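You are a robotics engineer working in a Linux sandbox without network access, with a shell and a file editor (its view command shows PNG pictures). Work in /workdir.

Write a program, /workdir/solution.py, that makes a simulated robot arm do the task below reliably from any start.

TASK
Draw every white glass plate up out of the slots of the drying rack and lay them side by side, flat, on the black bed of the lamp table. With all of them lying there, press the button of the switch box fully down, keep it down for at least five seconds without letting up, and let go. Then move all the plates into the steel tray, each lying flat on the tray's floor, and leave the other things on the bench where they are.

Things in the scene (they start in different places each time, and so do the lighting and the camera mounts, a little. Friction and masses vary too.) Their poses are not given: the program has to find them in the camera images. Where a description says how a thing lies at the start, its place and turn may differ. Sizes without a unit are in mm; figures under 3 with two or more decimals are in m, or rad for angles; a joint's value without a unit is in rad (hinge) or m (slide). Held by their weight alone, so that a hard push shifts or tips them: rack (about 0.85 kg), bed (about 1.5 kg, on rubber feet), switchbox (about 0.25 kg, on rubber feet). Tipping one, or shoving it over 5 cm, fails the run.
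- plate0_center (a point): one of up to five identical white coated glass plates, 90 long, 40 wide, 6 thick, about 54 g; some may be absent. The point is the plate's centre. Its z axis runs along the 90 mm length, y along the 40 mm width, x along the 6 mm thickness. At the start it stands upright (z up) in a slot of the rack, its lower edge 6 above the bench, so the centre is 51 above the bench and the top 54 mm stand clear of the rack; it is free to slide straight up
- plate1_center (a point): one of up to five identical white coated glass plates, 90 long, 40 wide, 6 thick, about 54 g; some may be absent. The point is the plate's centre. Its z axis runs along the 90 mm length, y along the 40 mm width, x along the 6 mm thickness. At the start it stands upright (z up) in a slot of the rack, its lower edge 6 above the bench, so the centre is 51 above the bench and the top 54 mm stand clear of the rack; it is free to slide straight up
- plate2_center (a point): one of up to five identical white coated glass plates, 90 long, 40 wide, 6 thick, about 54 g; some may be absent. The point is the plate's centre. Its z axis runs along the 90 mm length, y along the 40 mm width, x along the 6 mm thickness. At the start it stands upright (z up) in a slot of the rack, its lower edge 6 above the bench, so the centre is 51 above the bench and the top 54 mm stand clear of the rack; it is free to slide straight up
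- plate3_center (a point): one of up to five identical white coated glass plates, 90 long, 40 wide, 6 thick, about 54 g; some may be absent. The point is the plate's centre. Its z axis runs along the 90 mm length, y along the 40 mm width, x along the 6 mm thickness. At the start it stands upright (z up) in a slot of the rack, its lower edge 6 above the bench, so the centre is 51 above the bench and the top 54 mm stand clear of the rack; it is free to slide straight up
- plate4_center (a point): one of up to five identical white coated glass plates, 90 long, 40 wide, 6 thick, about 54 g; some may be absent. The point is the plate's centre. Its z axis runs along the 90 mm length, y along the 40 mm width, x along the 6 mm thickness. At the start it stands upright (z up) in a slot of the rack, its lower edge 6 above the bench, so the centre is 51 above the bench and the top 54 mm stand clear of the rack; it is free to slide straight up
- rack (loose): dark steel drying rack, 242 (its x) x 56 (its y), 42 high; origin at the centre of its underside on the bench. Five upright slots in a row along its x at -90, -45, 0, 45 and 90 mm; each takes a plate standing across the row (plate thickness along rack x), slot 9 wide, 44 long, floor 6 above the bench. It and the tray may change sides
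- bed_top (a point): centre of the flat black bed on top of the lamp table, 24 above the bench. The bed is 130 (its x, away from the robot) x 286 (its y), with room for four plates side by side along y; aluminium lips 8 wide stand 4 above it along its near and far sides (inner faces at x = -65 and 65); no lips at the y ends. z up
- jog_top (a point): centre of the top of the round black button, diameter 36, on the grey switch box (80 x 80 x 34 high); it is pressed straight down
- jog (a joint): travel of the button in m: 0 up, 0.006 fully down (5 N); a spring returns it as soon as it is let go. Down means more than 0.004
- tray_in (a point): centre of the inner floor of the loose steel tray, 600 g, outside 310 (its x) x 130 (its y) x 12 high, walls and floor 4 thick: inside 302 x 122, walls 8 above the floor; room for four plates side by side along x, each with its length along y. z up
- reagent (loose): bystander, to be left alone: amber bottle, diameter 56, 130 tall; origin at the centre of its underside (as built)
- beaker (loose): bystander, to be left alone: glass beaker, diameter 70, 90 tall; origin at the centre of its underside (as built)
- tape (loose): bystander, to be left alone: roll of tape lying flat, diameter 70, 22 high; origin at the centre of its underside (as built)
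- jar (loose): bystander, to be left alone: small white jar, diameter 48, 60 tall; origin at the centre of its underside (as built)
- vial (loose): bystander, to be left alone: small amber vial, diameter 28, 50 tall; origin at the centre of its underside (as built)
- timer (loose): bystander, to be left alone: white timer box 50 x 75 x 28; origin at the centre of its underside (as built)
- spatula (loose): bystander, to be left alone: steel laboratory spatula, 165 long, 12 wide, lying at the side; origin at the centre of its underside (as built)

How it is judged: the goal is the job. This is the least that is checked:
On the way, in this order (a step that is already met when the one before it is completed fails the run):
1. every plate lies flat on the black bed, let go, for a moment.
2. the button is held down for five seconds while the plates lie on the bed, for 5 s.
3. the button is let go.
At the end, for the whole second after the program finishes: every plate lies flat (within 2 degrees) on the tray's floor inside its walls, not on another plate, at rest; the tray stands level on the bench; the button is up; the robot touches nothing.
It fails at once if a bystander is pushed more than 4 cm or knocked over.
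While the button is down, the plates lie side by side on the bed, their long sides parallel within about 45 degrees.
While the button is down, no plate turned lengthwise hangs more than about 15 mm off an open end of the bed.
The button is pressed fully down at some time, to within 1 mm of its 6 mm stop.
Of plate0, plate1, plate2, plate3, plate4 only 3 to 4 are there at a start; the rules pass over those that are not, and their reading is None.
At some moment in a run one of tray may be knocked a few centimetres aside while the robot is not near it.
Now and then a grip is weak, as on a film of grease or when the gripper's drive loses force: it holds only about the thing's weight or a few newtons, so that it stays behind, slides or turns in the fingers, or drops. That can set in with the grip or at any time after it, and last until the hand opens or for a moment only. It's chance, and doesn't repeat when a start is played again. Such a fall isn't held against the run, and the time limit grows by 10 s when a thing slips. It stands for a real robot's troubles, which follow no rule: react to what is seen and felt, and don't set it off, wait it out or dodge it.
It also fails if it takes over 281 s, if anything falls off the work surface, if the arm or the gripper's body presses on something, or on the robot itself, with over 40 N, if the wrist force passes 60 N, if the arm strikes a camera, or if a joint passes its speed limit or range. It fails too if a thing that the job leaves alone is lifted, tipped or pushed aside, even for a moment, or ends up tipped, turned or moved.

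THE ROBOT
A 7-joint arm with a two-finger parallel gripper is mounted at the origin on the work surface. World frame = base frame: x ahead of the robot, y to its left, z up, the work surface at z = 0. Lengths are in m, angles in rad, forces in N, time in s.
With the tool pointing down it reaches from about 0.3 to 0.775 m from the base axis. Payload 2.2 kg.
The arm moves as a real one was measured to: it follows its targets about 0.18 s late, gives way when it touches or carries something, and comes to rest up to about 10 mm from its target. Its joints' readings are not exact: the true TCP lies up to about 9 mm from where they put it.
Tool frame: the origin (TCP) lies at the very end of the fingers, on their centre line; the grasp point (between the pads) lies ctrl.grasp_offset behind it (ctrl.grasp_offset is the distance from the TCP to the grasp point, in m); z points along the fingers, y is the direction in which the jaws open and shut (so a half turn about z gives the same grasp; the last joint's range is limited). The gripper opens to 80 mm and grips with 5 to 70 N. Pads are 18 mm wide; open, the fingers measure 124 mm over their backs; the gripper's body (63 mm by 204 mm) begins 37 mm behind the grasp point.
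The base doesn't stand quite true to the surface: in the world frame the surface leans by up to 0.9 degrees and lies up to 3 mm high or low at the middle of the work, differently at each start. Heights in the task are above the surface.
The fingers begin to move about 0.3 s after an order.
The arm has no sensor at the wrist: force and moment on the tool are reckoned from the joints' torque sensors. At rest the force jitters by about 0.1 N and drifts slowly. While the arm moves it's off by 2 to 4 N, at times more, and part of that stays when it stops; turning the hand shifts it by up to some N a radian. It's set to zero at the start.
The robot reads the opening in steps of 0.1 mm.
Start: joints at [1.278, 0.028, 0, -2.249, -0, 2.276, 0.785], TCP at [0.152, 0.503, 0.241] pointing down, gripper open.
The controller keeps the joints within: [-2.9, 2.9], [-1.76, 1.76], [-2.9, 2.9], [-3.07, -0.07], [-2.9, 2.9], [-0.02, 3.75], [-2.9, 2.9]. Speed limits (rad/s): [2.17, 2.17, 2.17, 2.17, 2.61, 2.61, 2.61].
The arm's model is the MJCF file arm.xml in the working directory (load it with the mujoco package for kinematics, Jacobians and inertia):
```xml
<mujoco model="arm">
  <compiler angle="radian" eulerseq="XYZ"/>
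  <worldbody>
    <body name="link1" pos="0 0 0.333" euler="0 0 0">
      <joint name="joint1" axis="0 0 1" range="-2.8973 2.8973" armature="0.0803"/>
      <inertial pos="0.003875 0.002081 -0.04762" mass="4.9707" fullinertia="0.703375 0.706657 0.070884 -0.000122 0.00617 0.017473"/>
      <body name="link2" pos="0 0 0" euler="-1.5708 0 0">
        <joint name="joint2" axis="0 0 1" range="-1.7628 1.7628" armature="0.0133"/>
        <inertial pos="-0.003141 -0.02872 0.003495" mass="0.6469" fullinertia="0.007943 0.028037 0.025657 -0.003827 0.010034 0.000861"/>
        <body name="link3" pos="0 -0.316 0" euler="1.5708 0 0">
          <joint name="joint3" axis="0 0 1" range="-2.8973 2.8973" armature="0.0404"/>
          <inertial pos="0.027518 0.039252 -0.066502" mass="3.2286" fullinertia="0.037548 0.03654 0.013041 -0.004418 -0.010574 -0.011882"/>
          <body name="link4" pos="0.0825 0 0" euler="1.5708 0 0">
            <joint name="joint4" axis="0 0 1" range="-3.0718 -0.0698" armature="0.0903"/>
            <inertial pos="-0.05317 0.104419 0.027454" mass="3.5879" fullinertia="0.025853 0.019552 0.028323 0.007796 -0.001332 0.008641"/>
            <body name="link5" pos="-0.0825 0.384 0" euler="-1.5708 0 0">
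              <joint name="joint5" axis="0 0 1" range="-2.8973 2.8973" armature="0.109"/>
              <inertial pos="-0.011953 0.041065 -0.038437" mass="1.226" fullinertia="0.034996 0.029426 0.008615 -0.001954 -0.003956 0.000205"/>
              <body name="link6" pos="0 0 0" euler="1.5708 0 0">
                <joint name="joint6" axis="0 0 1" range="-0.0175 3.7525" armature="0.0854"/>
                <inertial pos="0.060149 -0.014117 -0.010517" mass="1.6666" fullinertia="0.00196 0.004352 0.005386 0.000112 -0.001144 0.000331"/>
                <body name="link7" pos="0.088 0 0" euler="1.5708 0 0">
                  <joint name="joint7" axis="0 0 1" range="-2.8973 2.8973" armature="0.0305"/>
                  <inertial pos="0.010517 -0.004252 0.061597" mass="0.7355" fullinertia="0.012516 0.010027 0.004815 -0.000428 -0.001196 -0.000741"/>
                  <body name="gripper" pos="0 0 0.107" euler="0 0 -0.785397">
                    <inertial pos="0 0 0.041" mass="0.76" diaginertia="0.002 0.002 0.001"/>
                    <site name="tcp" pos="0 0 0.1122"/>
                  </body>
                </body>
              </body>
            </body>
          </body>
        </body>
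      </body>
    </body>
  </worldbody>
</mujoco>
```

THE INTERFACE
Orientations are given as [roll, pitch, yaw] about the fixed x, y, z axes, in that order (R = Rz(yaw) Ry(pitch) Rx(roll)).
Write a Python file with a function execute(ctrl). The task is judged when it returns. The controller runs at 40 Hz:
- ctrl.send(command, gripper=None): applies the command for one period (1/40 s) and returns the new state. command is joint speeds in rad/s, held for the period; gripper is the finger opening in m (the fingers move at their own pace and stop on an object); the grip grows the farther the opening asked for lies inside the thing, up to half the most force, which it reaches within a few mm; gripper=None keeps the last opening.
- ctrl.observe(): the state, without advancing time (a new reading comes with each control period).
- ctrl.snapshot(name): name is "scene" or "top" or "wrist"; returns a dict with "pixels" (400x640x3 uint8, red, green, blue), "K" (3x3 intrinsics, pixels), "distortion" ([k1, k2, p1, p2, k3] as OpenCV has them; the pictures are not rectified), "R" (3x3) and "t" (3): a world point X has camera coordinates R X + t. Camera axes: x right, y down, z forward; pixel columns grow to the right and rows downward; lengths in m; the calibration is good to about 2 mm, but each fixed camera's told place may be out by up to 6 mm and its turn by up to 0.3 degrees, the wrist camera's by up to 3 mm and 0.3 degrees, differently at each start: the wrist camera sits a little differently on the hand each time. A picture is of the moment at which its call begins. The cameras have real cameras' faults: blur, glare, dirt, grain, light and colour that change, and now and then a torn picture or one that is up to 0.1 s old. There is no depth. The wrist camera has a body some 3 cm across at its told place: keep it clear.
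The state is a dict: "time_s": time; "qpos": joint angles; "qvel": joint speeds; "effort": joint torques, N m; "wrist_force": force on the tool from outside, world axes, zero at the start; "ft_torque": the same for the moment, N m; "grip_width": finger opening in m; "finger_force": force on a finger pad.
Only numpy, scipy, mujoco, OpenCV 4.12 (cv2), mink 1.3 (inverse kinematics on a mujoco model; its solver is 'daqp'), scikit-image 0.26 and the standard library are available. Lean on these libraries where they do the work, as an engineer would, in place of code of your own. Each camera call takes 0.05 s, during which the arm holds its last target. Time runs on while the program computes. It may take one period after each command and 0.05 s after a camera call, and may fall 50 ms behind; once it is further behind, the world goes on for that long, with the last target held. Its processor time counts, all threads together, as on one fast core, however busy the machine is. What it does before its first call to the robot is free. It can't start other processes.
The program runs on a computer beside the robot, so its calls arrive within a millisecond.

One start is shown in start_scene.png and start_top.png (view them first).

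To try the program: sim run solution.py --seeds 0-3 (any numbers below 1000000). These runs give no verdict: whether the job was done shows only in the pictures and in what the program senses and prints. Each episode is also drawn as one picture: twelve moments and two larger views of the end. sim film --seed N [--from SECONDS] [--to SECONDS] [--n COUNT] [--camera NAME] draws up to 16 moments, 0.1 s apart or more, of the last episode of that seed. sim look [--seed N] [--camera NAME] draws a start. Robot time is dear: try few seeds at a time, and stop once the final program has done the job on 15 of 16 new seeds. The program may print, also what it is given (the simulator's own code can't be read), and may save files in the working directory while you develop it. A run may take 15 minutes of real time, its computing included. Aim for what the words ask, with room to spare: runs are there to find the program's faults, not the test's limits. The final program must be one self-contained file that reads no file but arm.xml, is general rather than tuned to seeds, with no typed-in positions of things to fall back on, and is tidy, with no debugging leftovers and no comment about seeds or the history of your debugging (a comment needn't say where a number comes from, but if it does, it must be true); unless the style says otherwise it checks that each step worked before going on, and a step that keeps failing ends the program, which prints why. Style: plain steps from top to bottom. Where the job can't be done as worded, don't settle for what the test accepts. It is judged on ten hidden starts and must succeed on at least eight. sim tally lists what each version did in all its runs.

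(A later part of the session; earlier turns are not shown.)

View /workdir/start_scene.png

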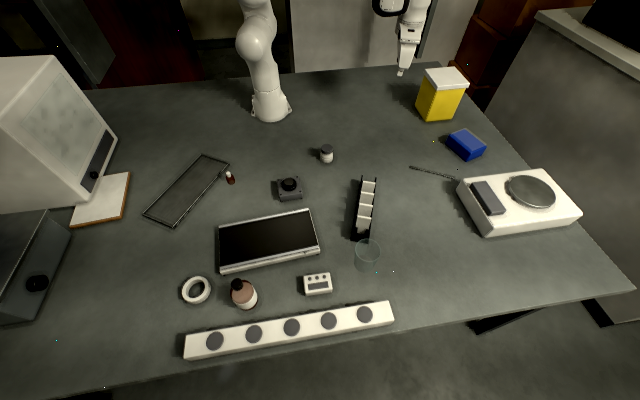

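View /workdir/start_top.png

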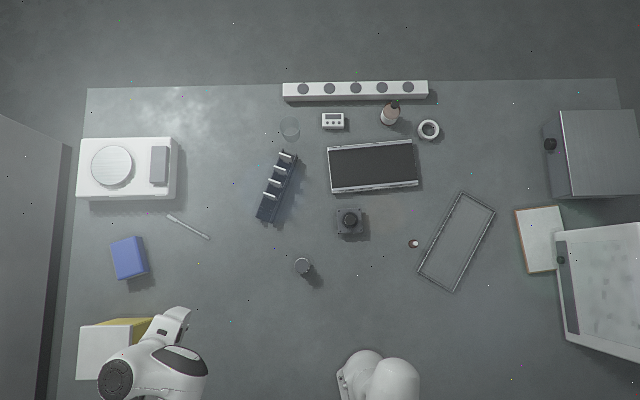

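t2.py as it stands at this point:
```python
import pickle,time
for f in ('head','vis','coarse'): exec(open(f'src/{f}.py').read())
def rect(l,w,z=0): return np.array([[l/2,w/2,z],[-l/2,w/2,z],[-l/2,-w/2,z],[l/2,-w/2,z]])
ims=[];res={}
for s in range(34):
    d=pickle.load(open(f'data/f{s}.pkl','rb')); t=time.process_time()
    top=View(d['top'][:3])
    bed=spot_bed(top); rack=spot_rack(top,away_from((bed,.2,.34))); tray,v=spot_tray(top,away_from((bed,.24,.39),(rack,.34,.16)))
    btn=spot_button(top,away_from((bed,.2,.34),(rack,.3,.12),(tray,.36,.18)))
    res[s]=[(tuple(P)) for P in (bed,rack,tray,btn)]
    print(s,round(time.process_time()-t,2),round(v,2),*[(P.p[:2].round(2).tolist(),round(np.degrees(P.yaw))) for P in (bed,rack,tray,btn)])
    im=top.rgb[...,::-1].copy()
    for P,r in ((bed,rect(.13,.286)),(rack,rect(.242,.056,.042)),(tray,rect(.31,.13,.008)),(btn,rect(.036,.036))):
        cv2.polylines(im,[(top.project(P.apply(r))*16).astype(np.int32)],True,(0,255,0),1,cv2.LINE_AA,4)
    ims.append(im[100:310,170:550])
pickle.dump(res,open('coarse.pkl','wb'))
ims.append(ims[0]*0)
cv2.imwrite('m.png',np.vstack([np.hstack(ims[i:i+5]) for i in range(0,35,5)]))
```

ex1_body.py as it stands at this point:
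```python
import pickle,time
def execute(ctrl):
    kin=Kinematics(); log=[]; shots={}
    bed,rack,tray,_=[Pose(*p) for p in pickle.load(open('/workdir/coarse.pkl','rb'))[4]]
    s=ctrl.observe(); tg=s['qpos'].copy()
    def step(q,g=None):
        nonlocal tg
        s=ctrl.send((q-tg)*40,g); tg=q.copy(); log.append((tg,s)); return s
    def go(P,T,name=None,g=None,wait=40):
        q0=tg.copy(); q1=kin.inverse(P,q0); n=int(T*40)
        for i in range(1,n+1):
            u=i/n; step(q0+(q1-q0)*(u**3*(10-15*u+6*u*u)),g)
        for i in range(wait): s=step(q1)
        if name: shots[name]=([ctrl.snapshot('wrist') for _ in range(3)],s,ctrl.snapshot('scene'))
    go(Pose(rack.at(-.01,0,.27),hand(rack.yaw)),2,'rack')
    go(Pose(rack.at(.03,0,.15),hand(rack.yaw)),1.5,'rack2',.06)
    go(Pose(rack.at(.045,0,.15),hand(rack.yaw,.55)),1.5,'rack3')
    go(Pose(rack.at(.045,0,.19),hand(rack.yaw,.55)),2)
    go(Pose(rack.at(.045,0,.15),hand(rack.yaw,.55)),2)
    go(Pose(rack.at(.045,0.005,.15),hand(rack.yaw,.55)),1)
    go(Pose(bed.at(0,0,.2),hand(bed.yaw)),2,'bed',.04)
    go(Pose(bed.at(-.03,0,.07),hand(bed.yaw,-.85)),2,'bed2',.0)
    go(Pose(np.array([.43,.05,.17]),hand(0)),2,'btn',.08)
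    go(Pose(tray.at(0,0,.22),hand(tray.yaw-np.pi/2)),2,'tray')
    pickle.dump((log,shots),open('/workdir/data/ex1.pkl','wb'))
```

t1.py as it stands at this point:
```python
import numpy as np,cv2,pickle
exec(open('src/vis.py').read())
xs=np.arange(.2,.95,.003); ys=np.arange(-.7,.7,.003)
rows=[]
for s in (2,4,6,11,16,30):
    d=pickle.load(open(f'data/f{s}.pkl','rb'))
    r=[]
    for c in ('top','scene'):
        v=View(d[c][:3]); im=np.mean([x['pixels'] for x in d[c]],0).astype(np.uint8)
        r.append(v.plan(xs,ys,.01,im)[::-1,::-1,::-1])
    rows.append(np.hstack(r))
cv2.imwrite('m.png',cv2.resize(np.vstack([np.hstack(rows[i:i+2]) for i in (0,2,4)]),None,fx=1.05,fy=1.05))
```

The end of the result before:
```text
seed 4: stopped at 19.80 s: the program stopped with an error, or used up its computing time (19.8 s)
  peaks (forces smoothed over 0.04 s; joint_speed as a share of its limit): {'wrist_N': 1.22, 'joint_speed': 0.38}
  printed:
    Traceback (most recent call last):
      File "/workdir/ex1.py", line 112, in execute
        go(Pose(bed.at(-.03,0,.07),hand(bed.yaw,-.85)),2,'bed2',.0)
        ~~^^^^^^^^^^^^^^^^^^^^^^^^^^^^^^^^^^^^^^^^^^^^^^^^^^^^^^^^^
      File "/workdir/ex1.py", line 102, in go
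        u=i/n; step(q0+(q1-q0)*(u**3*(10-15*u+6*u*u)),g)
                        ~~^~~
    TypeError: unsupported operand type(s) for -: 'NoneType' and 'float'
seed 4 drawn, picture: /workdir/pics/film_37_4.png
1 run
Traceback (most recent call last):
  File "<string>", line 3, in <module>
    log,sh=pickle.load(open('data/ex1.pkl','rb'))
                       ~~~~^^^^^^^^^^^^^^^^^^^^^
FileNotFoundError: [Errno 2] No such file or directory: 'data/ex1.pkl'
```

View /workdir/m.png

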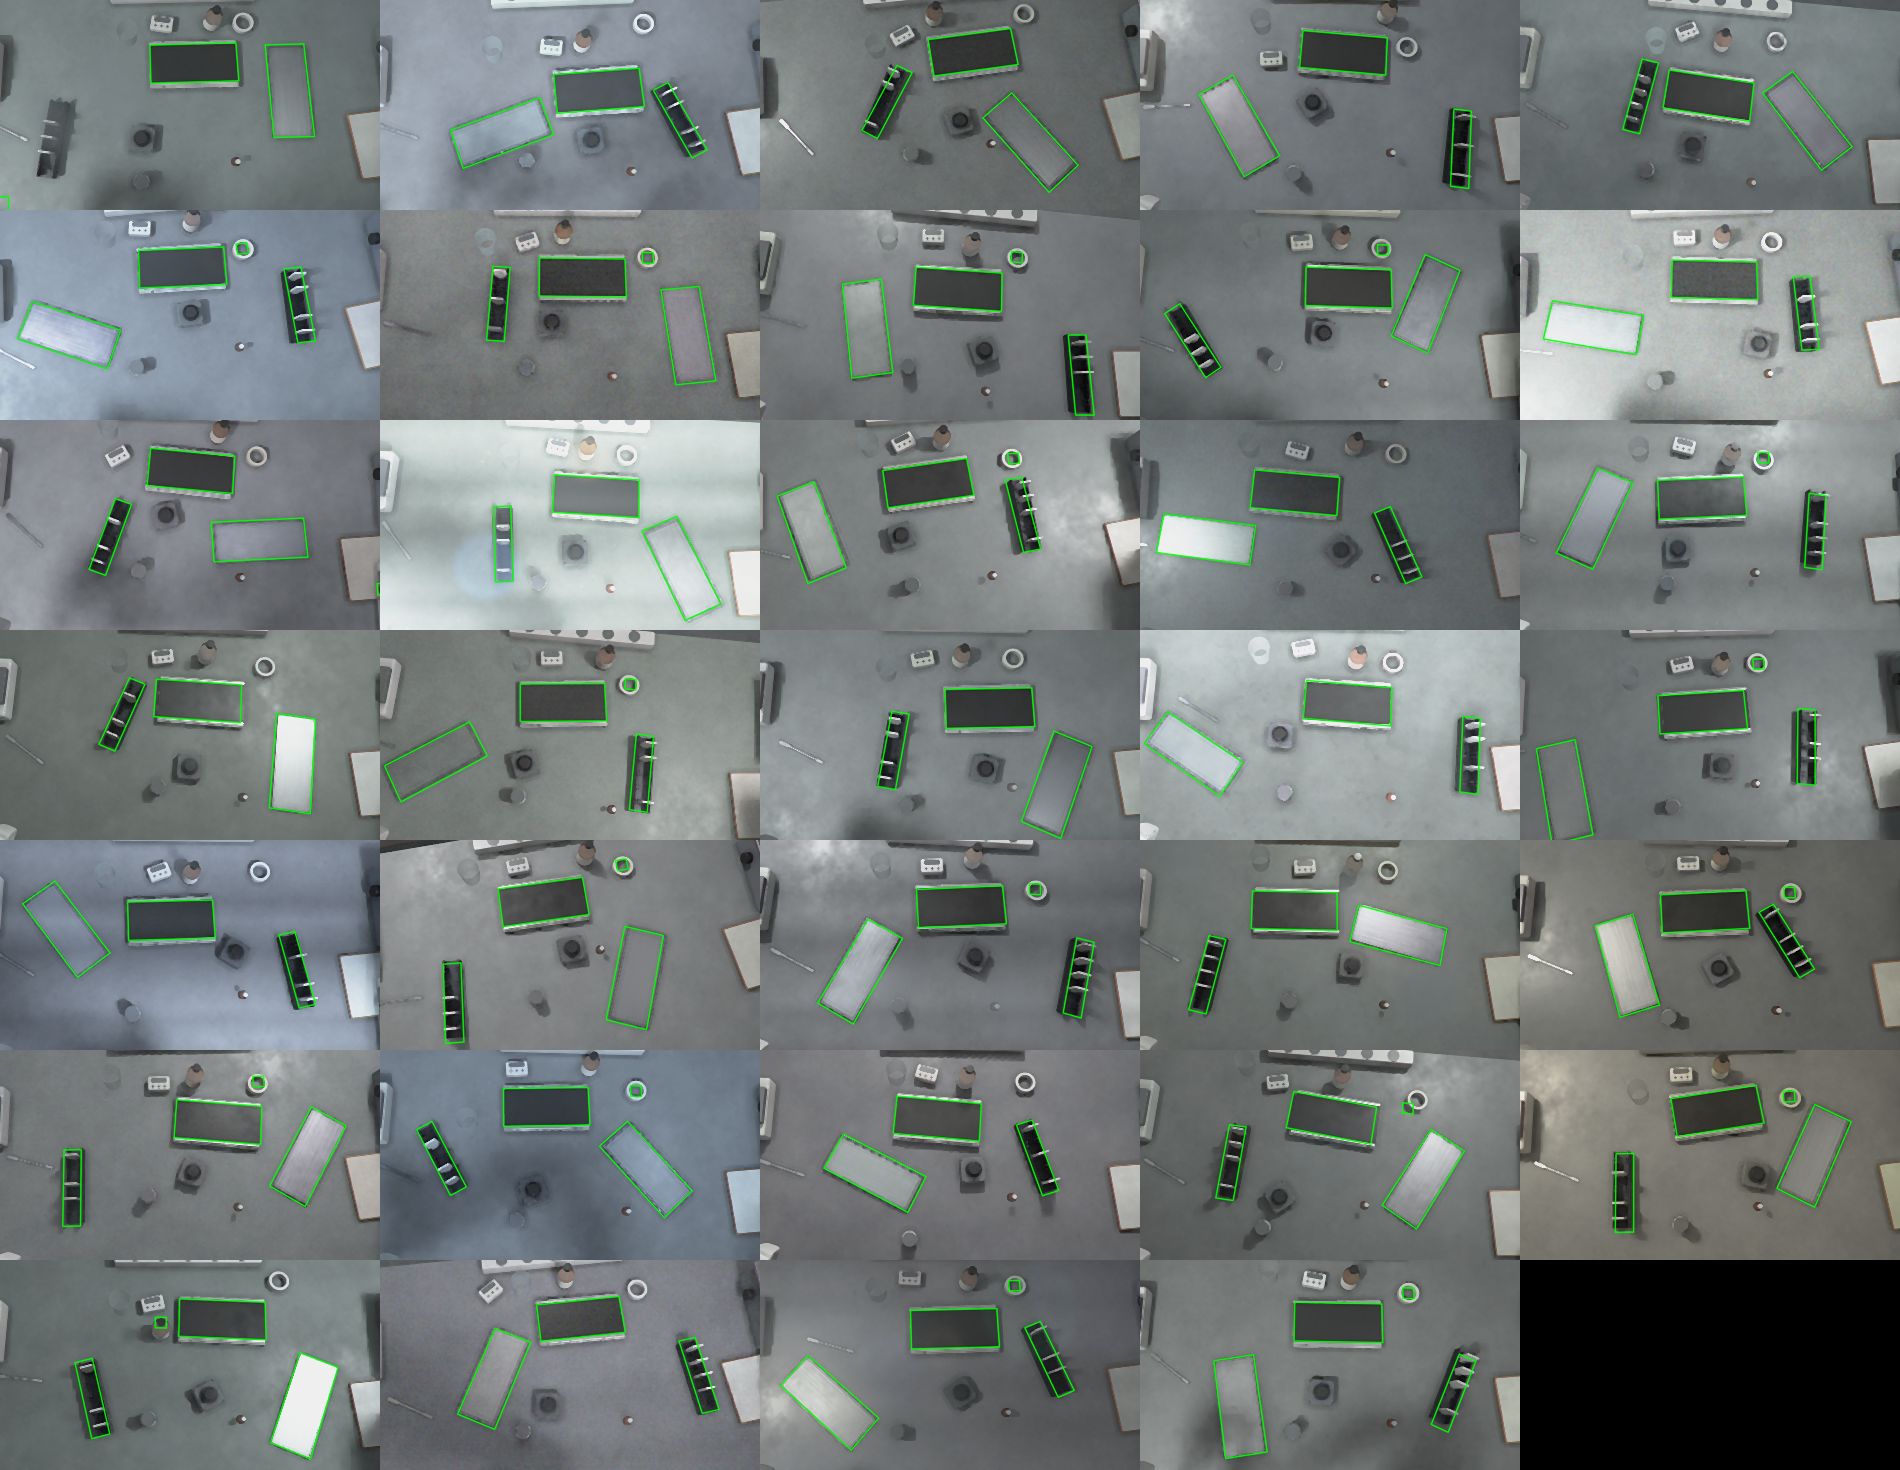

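```bash
cd /workdir; cat > reach2.py <<'E'
for f in ('head','kin'): exec(open(f'src/{f}.py').read())
np.set_printoptions(precision=2,suppress=True)
k=Kinematics()
for x in (.54,.58,.62,.66,.70):
  for y in (0,.1,.2):
    out=[]
    for sw in (0,.5,-.5,1.):
      best=None
      for b in range(25,61,2):
        q=k.inverse(Pose(np.array([x,y,.03]),hand(0,-np.radians(b))),np.array([sw,.6,-sw,-2.2,-sw*1.5,3,.8+sw*1.5]),100)
        if q is None: break
        best=(b,q)
      out.append(best)
    print(x,y,[o and o[0] for o in out],max([o for o in out if o],key=lambda o:o[0])[1])
E
python3 reach2.py
```

```text
0.54 0 [31, 31, 31, 31] [ 0.    0.59 -0.01 -2.49 -0.01  3.62  0.79]
0.54 0.1 [33, 33, 33, 33] [ 0.41  0.62 -0.15 -2.46  0.18  3.63  0.92]
0.54 0.2 [37, 37, 37, 37] [ 0.79  0.71 -0.28 -2.36  0.4   3.62  1.  ]
0.58 0 [33, 33, 33, 33] [ 0.    0.64 -0.   -2.37 -0.01  3.59  0.79]
0.58 0.1 [35, 35, 35, 35] [ 0.39  0.68 -0.16 -2.34  0.16  3.61  0.92]
0.58 0.2 [41, 41, 41, 41] [ 0.82  0.8  -0.37 -2.25  0.3   3.63  1.11]
0.62 0 [37, 37, 37, 37] [ 0.    0.72 -0.01 -2.25 -0.01  3.61  0.79]
0.62 0.1 [39, 39, 39, 39] [ 0.38  0.76 -0.17 -2.22  0.15  3.63  0.92]
0.62 0.2 [43, 43, 43, 43] [ 0.74  0.85 -0.32 -2.12  0.36  3.61  1.02]
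0.66 0 [39, 39, 39, None] [ 0.    0.79 -0.   -2.11 -0.01  3.58  0.79]
0.66 0.1 [41, 41, 41, 41] [ 0.36  0.82 -0.17 -2.09  0.15  3.6   0.92]
0.66 0.2 [47, 47, 47, 47] [ 0.72  0.94 -0.34 -1.99  0.36  3.63  1.02]
0.7 0 [43, 43, 43, None] [ 0.    0.87 -0.01 -1.97 -0.01  3.6   0.79]
0.7 0.1 [45, 45, 45, 33] [ 0.35  0.91 -0.18 -1.94  0.15  3.61  0.92]
0.7 0.2 [51, 51, 51, 51] [ 0.69  1.03 -0.36 -1.84  0.37  3.63  1.02]
```

```bash
cd /workdir; cat > reach2.py <<'E'
for f in ('head','kin'): exec(open(f'src/{f}.py').read())
np.set_printoptions(precision=2,suppress=True)
k=Kinematics(); rng=np.random.default_rng(0)
for x,y in ((.55,0),(.62,.1),(.62,-.1),(.7,0),(.68,-.2)):
  for b in (50,):
    S=[]
    for i in range(60):
        q=k.inverse(Pose(np.array([x,y,.03]),hand(0,-np.radians(b))),np.array([rng.uniform(-1,1),.5,rng.uniform(-1,1),-2.2,rng.uniform(-2.7,2.7),2.8,rng.uniform(-2.7,2.7)]),60)
        if q is not None and all(np.abs(q-s).max()>.35 for s in S): S.append(q)
    print(x,y,b)
    for q in sorted(S,key=lambda q:q[4]): k.forward(q); print('  ',q,k.data.xpos[4],k.data.xpos[6])
E
python3 reach2.py
```

```text
0.55 0 50
0.62 0.1 50
   [ 0.06  0.65  0.1  -2.   -2.78  2.74 -2.65] [0.26 0.02 0.53] [0.51 0.07 0.24]
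   [-0.9   1.11  0.99 -2.11 -2.64  2.39  2.71] [ 0.24 -0.19  0.43] [0.47 0.02 0.19]
   [ 1.45  1.44 -1.1  -2.05  2.66  2.6  -0.54] [0.11 0.31 0.34] [0.44 0.19 0.15]
   [ 1.25  1.15 -0.96 -2.    2.78  2.74 -0.98] [0.16 0.27 0.42] [0.46 0.19 0.18]
0.62 -0.1 50
   [-1.25  1.15  0.96 -2.   -2.78  2.74  2.55] [ 0.16 -0.27  0.42] [ 0.46 -0.19  0.18]
   [ 0.79  0.99 -0.9  -2.09  2.63  2.45 -1.27] [0.25 0.16 0.46] [ 0.48 -0.02  0.2 ]
   [ 0.38  0.73 -0.51 -2.04  2.67  2.63 -1.69] [0.26 0.06 0.52] [ 0.5  -0.05  0.22]
   [-0.06  0.65 -0.1  -2.    2.78  2.74 -2.06] [ 0.26 -0.02  0.53] [ 0.51 -0.07  0.24]
0.7 0 50
   [-0.78  1.06  0.77 -1.76 -2.62  2.74  2.74] [ 0.26 -0.17  0.44] [ 0.55 -0.08  0.2 ]
   [ 0.75  1.03 -0.74 -1.75  2.64  2.76 -1.23] [0.26 0.16 0.44] [0.56 0.08 0.2 ]
   [ 0.47  0.89 -0.46 -1.7   2.78  2.87 -1.63] [0.28 0.1  0.47] [0.57 0.06 0.22]
0.68 -0.2 50
   [-1.22  1.3   0.91 -1.63 -2.49  2.97  2.13] [ 0.17 -0.28  0.37] [ 0.5  -0.29  0.16]
   [-0.82  1.03  0.51 -1.93 -0.19  3.63  0.28] [ 0.24 -0.2   0.43] [ 0.46 -0.16  0.11]
   [-0.93  1.1   0.7  -1.94  0.07  3.63 -0.08] [ 0.23 -0.22  0.42] [ 0.48 -0.13  0.13]
   [-0.22  0.82 -0.05 -1.7   2.38  2.82 -1.76] [ 0.28 -0.07  0.49] [ 0.56 -0.15  0.23]
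   [ 0.49  1.08 -0.85 -1.81  2.43  2.43 -1.18] [0.3  0.09 0.43] [ 0.53 -0.12  0.2 ]
   [-0.58  0.87  0.34 -1.62  2.51  2.98 -2.16] [ 0.26 -0.14  0.48] [ 0.57 -0.18  0.24]
```

```bash
cd /workdir; sed -i 's/hand(rack.yaw,.55)/hand(rack.yaw,.35)/; s/hand(bed.yaw,-.85)/hand(bed.yaw,-.55)/' ex1_body.py; cat src/head.py src/kin.py ex1_body.py > ex1.py; sim run ex1.py --seeds 4; python3 -c "
import pickle,cv2,numpy as np
log,sh=pickle.load(open('data/ex1.pkl','rb'))
a=[v[0][0]['pixels'][...,::-1] for v in sh.values()]+[sh['rack3'][2]['pixels'][...,::-1],sh['bed2'][2]['pixels'][...,::-1]]
cv2.imwrite('m.png',np.vstack([np.hstack(a[i:i+3]) for i in (0,3,6)]))
import matplotlib"
```

View /workdir/m.png

```text
seed 4: ran (30.7 s)
  peaks (forces smoothed over 0.04 s; joint_speed as a share of its limit): {'wrist_N': 1.22, 'joint_speed': 0.43}
seed 4 drawn, picture: /workdir/pics/film_38_4.png
1 run
Traceback (most recent call last):
  File "<string>", line 6, in <module>
    import matplotlib
ModuleNotFoundError: No module named 'matplotlib'
```

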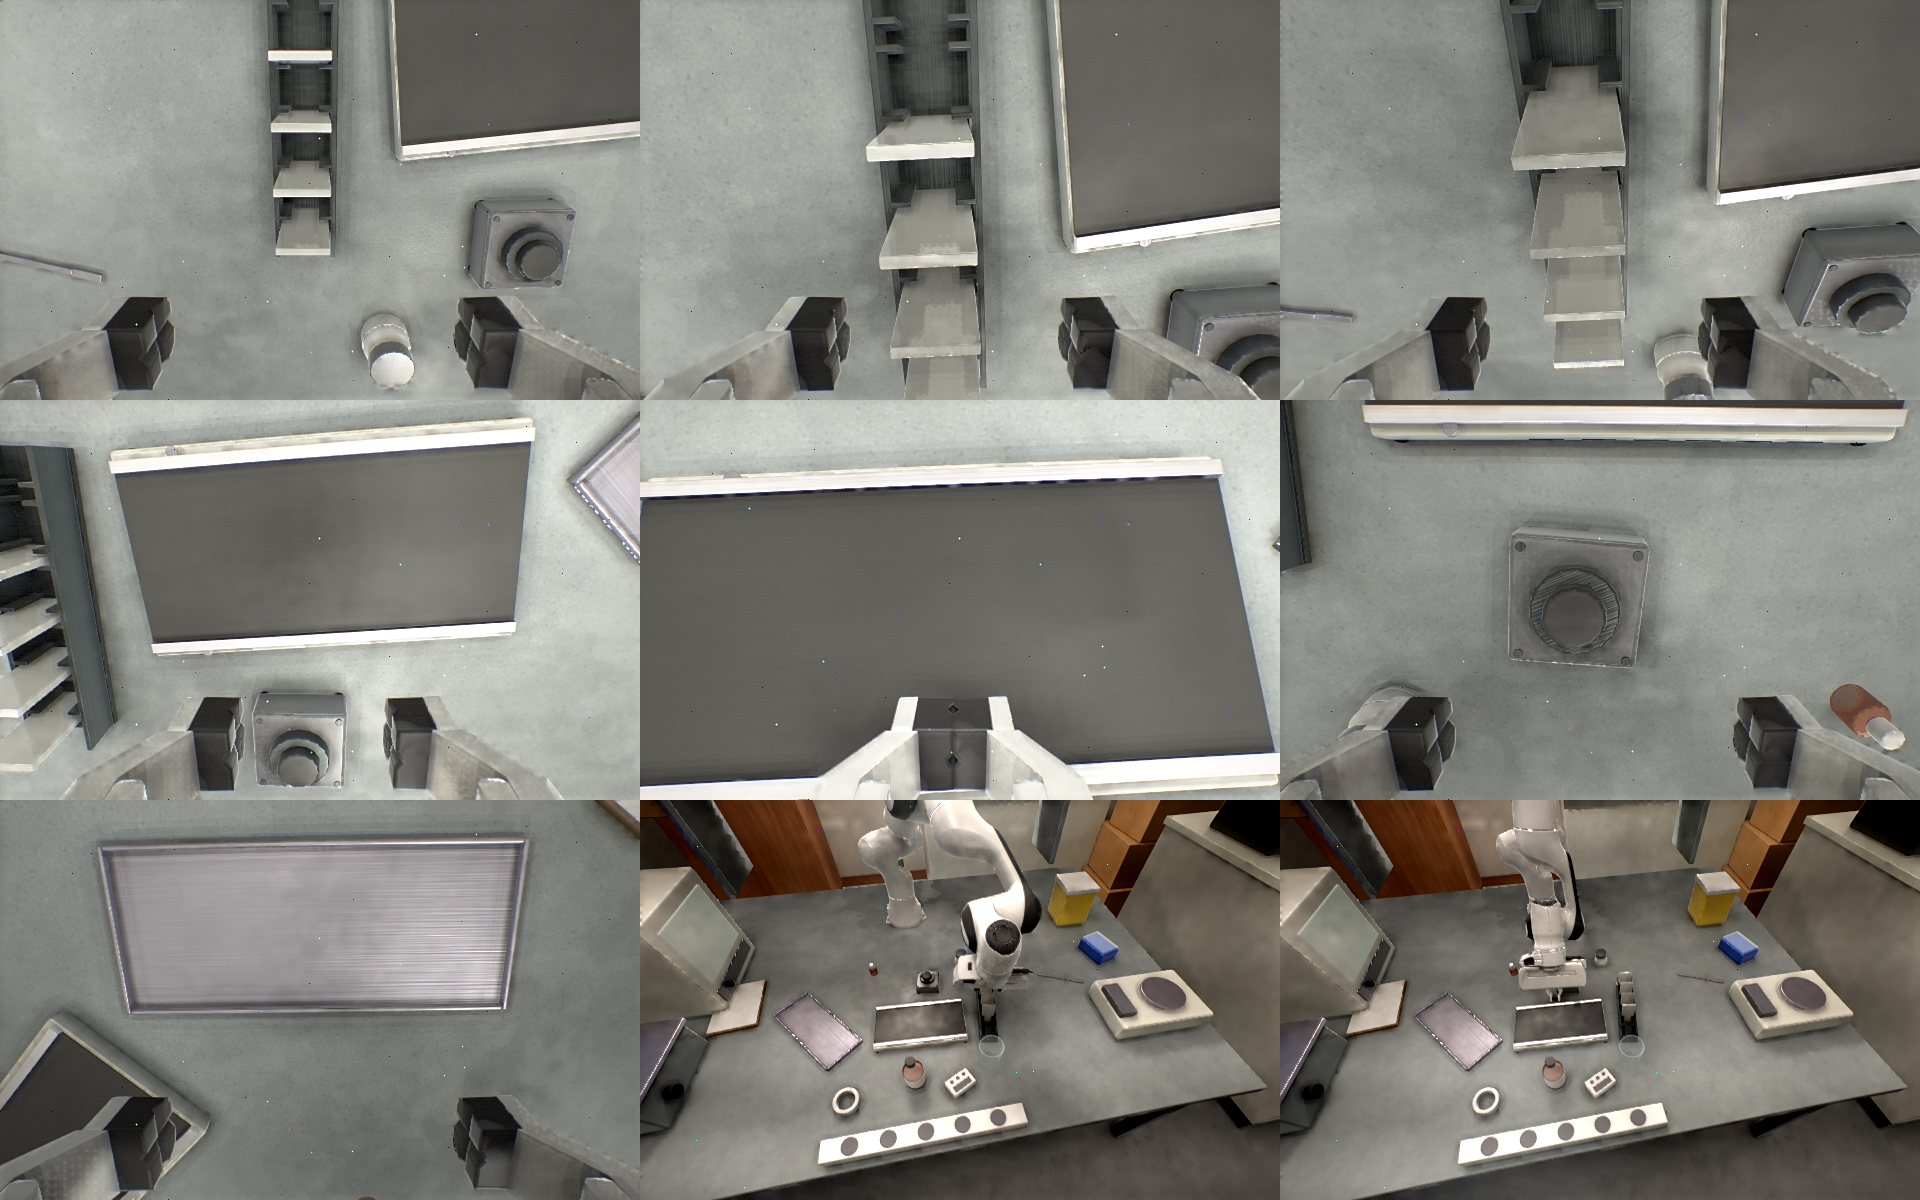

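```bash
cd /workdir; cat > plot.py <<'E'
import numpy as np,cv2
def plot(series,f='m.png',W=1800,H=260):
    out=[]
    cols=[(0,0,255),(0,160,0),(255,0,0),(0,160,200),(200,0,200),(200,160,0),(0,0,0)]
    for name,t,Y in series:
        Y=np.array(Y).reshape(len(t),-1); im=np.full((H,W,3),255,np.uint8); lo,hi=Y.min(),Y.max()+1e-9
        X=lambda t_:50+(t_-t[0])/(t[-1]-t[0])*(W-60); Yy=lambda y:H-15-(y-lo)/(hi-lo)*(H-30)
        for g in np.linspace(lo,hi,5): cv2.line(im,(50,int(Yy(g))),(W,int(Yy(g))),(225,)*3); cv2.putText(im,f'{g:.3g}',(0,int(Yy(g))),0,.4,(0,0,0))
        st=max(1,int((t[-1]-t[0])/30))
        for g in range(int(t[0])+1,int(t[-1])+1,st): cv2.line(im,(int(X(g)),0),(int(X(g)),H),(225,)*3); cv2.putText(im,str(g),(int(X(g)),H-2),0,.4,(0,0,0))
        for j in range(Y.shape[1]): cv2.polylines(im,[np.c_[X(np.array(t)),Yy(Y[:,j])].astype(np.int32)],False,cols[j],1,cv2.LINE_AA)
        cv2.putText(im,name,(60,14),0,.5,(0,0,0)); out.append(im)
    cv2.imwrite(f,np.vstack(out))
E
cat > t3.py <<'E'
import pickle
from plot import plot
for f in ('head','kin','vis'): exec(open(f'src/{f}.py').read())
np.set_printoptions(precision=4,suppress=True,linewidth=150)
log,sh=pickle.load(open('data/ex1.pkl','rb')); k=Kinematics()
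t=np.array([s['time_s'] for _,s in log]); T=np.array([a for a,_ in log]); Q=np.array([s['qpos'] for _,s in log]); V=np.array([s['qvel'] for _,s in log])
for j in range(7):
    U=np.gradient(T[:,j])*40
    best=None
    for d in range(0,6):
        A=np.c_[V[:,j],np.tanh(V[:,j]/.01),np.gradient(V[:,j])*40,np.ones(len(t))]; e=np.roll(T[:,j],d)-Q[:,j]
        c=np.linalg.lstsq(A[9:],e[9:],rcond=None)[0]; r=np.std((A@c-e)[9:])
        if best is None or r<best[0]: best=(r,d,c)
    print(j,best)
L=7
E=np.array([k.forward(q).p-k.forward(a).p for q,a in zip(Q[L:],T[:-L])])
plot([('qerr mrad',t[L:],np.clip(1e3*(Q[L:]-T[:-L]),-25,25)),('pos err mm',t[L:],1e3*E),('F',t,[s['wrist_force'] for _,s in log]),('grip',t,[s['grip_width'] for _,s in log]),('v',t,V)])
for n,(w,s,_) in sh.items():
    P=k.forward(s['qpos']); v=View(w); print(n,P.local(v.eye),(v.R@P.R)[1],s['grip_width'],s['finger_force'])
a=[cv2.resize(x[270:400,60:580,::-1],None,fx=3,fy=3,interpolation=cv2.INTER_CUBIC) for x in (sh['bed'][0][0]['pixels'],sh['bed2'][0][0]['pixels'],sh['tray'][0][0]['pixels'])]
cv2.imwrite('m2.png',np.vstack(a))
E
python3 t3.py; python3 -c "
import pickle,cv2,numpy as np
a=[pickle.load(open(f'data/f{s}.pkl','rb'))['wrist'][0]['pixels'][260:400,60:580,::-1] for s in range(33)]
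cv2.imwrite('m3.png',np.vstack([np.hstack(a[i:i+3]) for i in range(0,33,3)]))"
```

View /workdir/m.png

View /workdir/m2.png

View /workdir/m3.png

```text
0 (np.float64(0.00852765665665659), 0, array([ 0.1448,  0.0079,  0.015 , -0.0092]))
1 (np.float64(0.015245097244539386), 5, array([0.1415, 0.0104, 0.0022, 0.001 ]))
2 (np.float64(0.005536580525084526), 5, array([0.0407, 0.0061, 0.0011, 0.0086]))
3 (np.float64(0.016400132087817893), 5, array([ 0.0968,  0.029 , -0.0013,  0.0026]))
4 (np.float64(0.014372265210692065), 3, array([0.1204, 0.0205, 0.0004, 0.0107]))
5 (np.float64(0.013710198439141563), 2, array([0.1243, 0.0218, 0.0046, 0.002 ]))
6 (np.float64(0.0163147511841965), 4, array([ 0.0987,  0.0258, -0.0025, -0.0133]))
rack [ 0.0653  0.0011 -0.0912] [-0.9512  0.0003 -0.3087] 0.080475 0.0
rack2 [ 0.0653  0.0011 -0.0912] [-0.9512  0.0003 -0.3087] 0.060051 0.0
rack3 [ 0.0653  0.0011 -0.0912] [-0.9512  0.0003 -0.3087] 0.060051 0.0
bed [ 0.0653  0.0011 -0.0912] [-0.9512  0.0003 -0.3087] 0.03996 0.0
bed2 [ 0.0653  0.0011 -0.0912] [-0.9512  0.0003 -0.3087] 0.000444 0.0
btn [ 0.0653  0.0011 -0.0912] [-0.9512  0.0003 -0.3087] 0.080031 0.0
tray [ 0.0653  0.0011 -0.0912] [-0.9512  0.0003 -0.3087] 0.080031 0.0
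```

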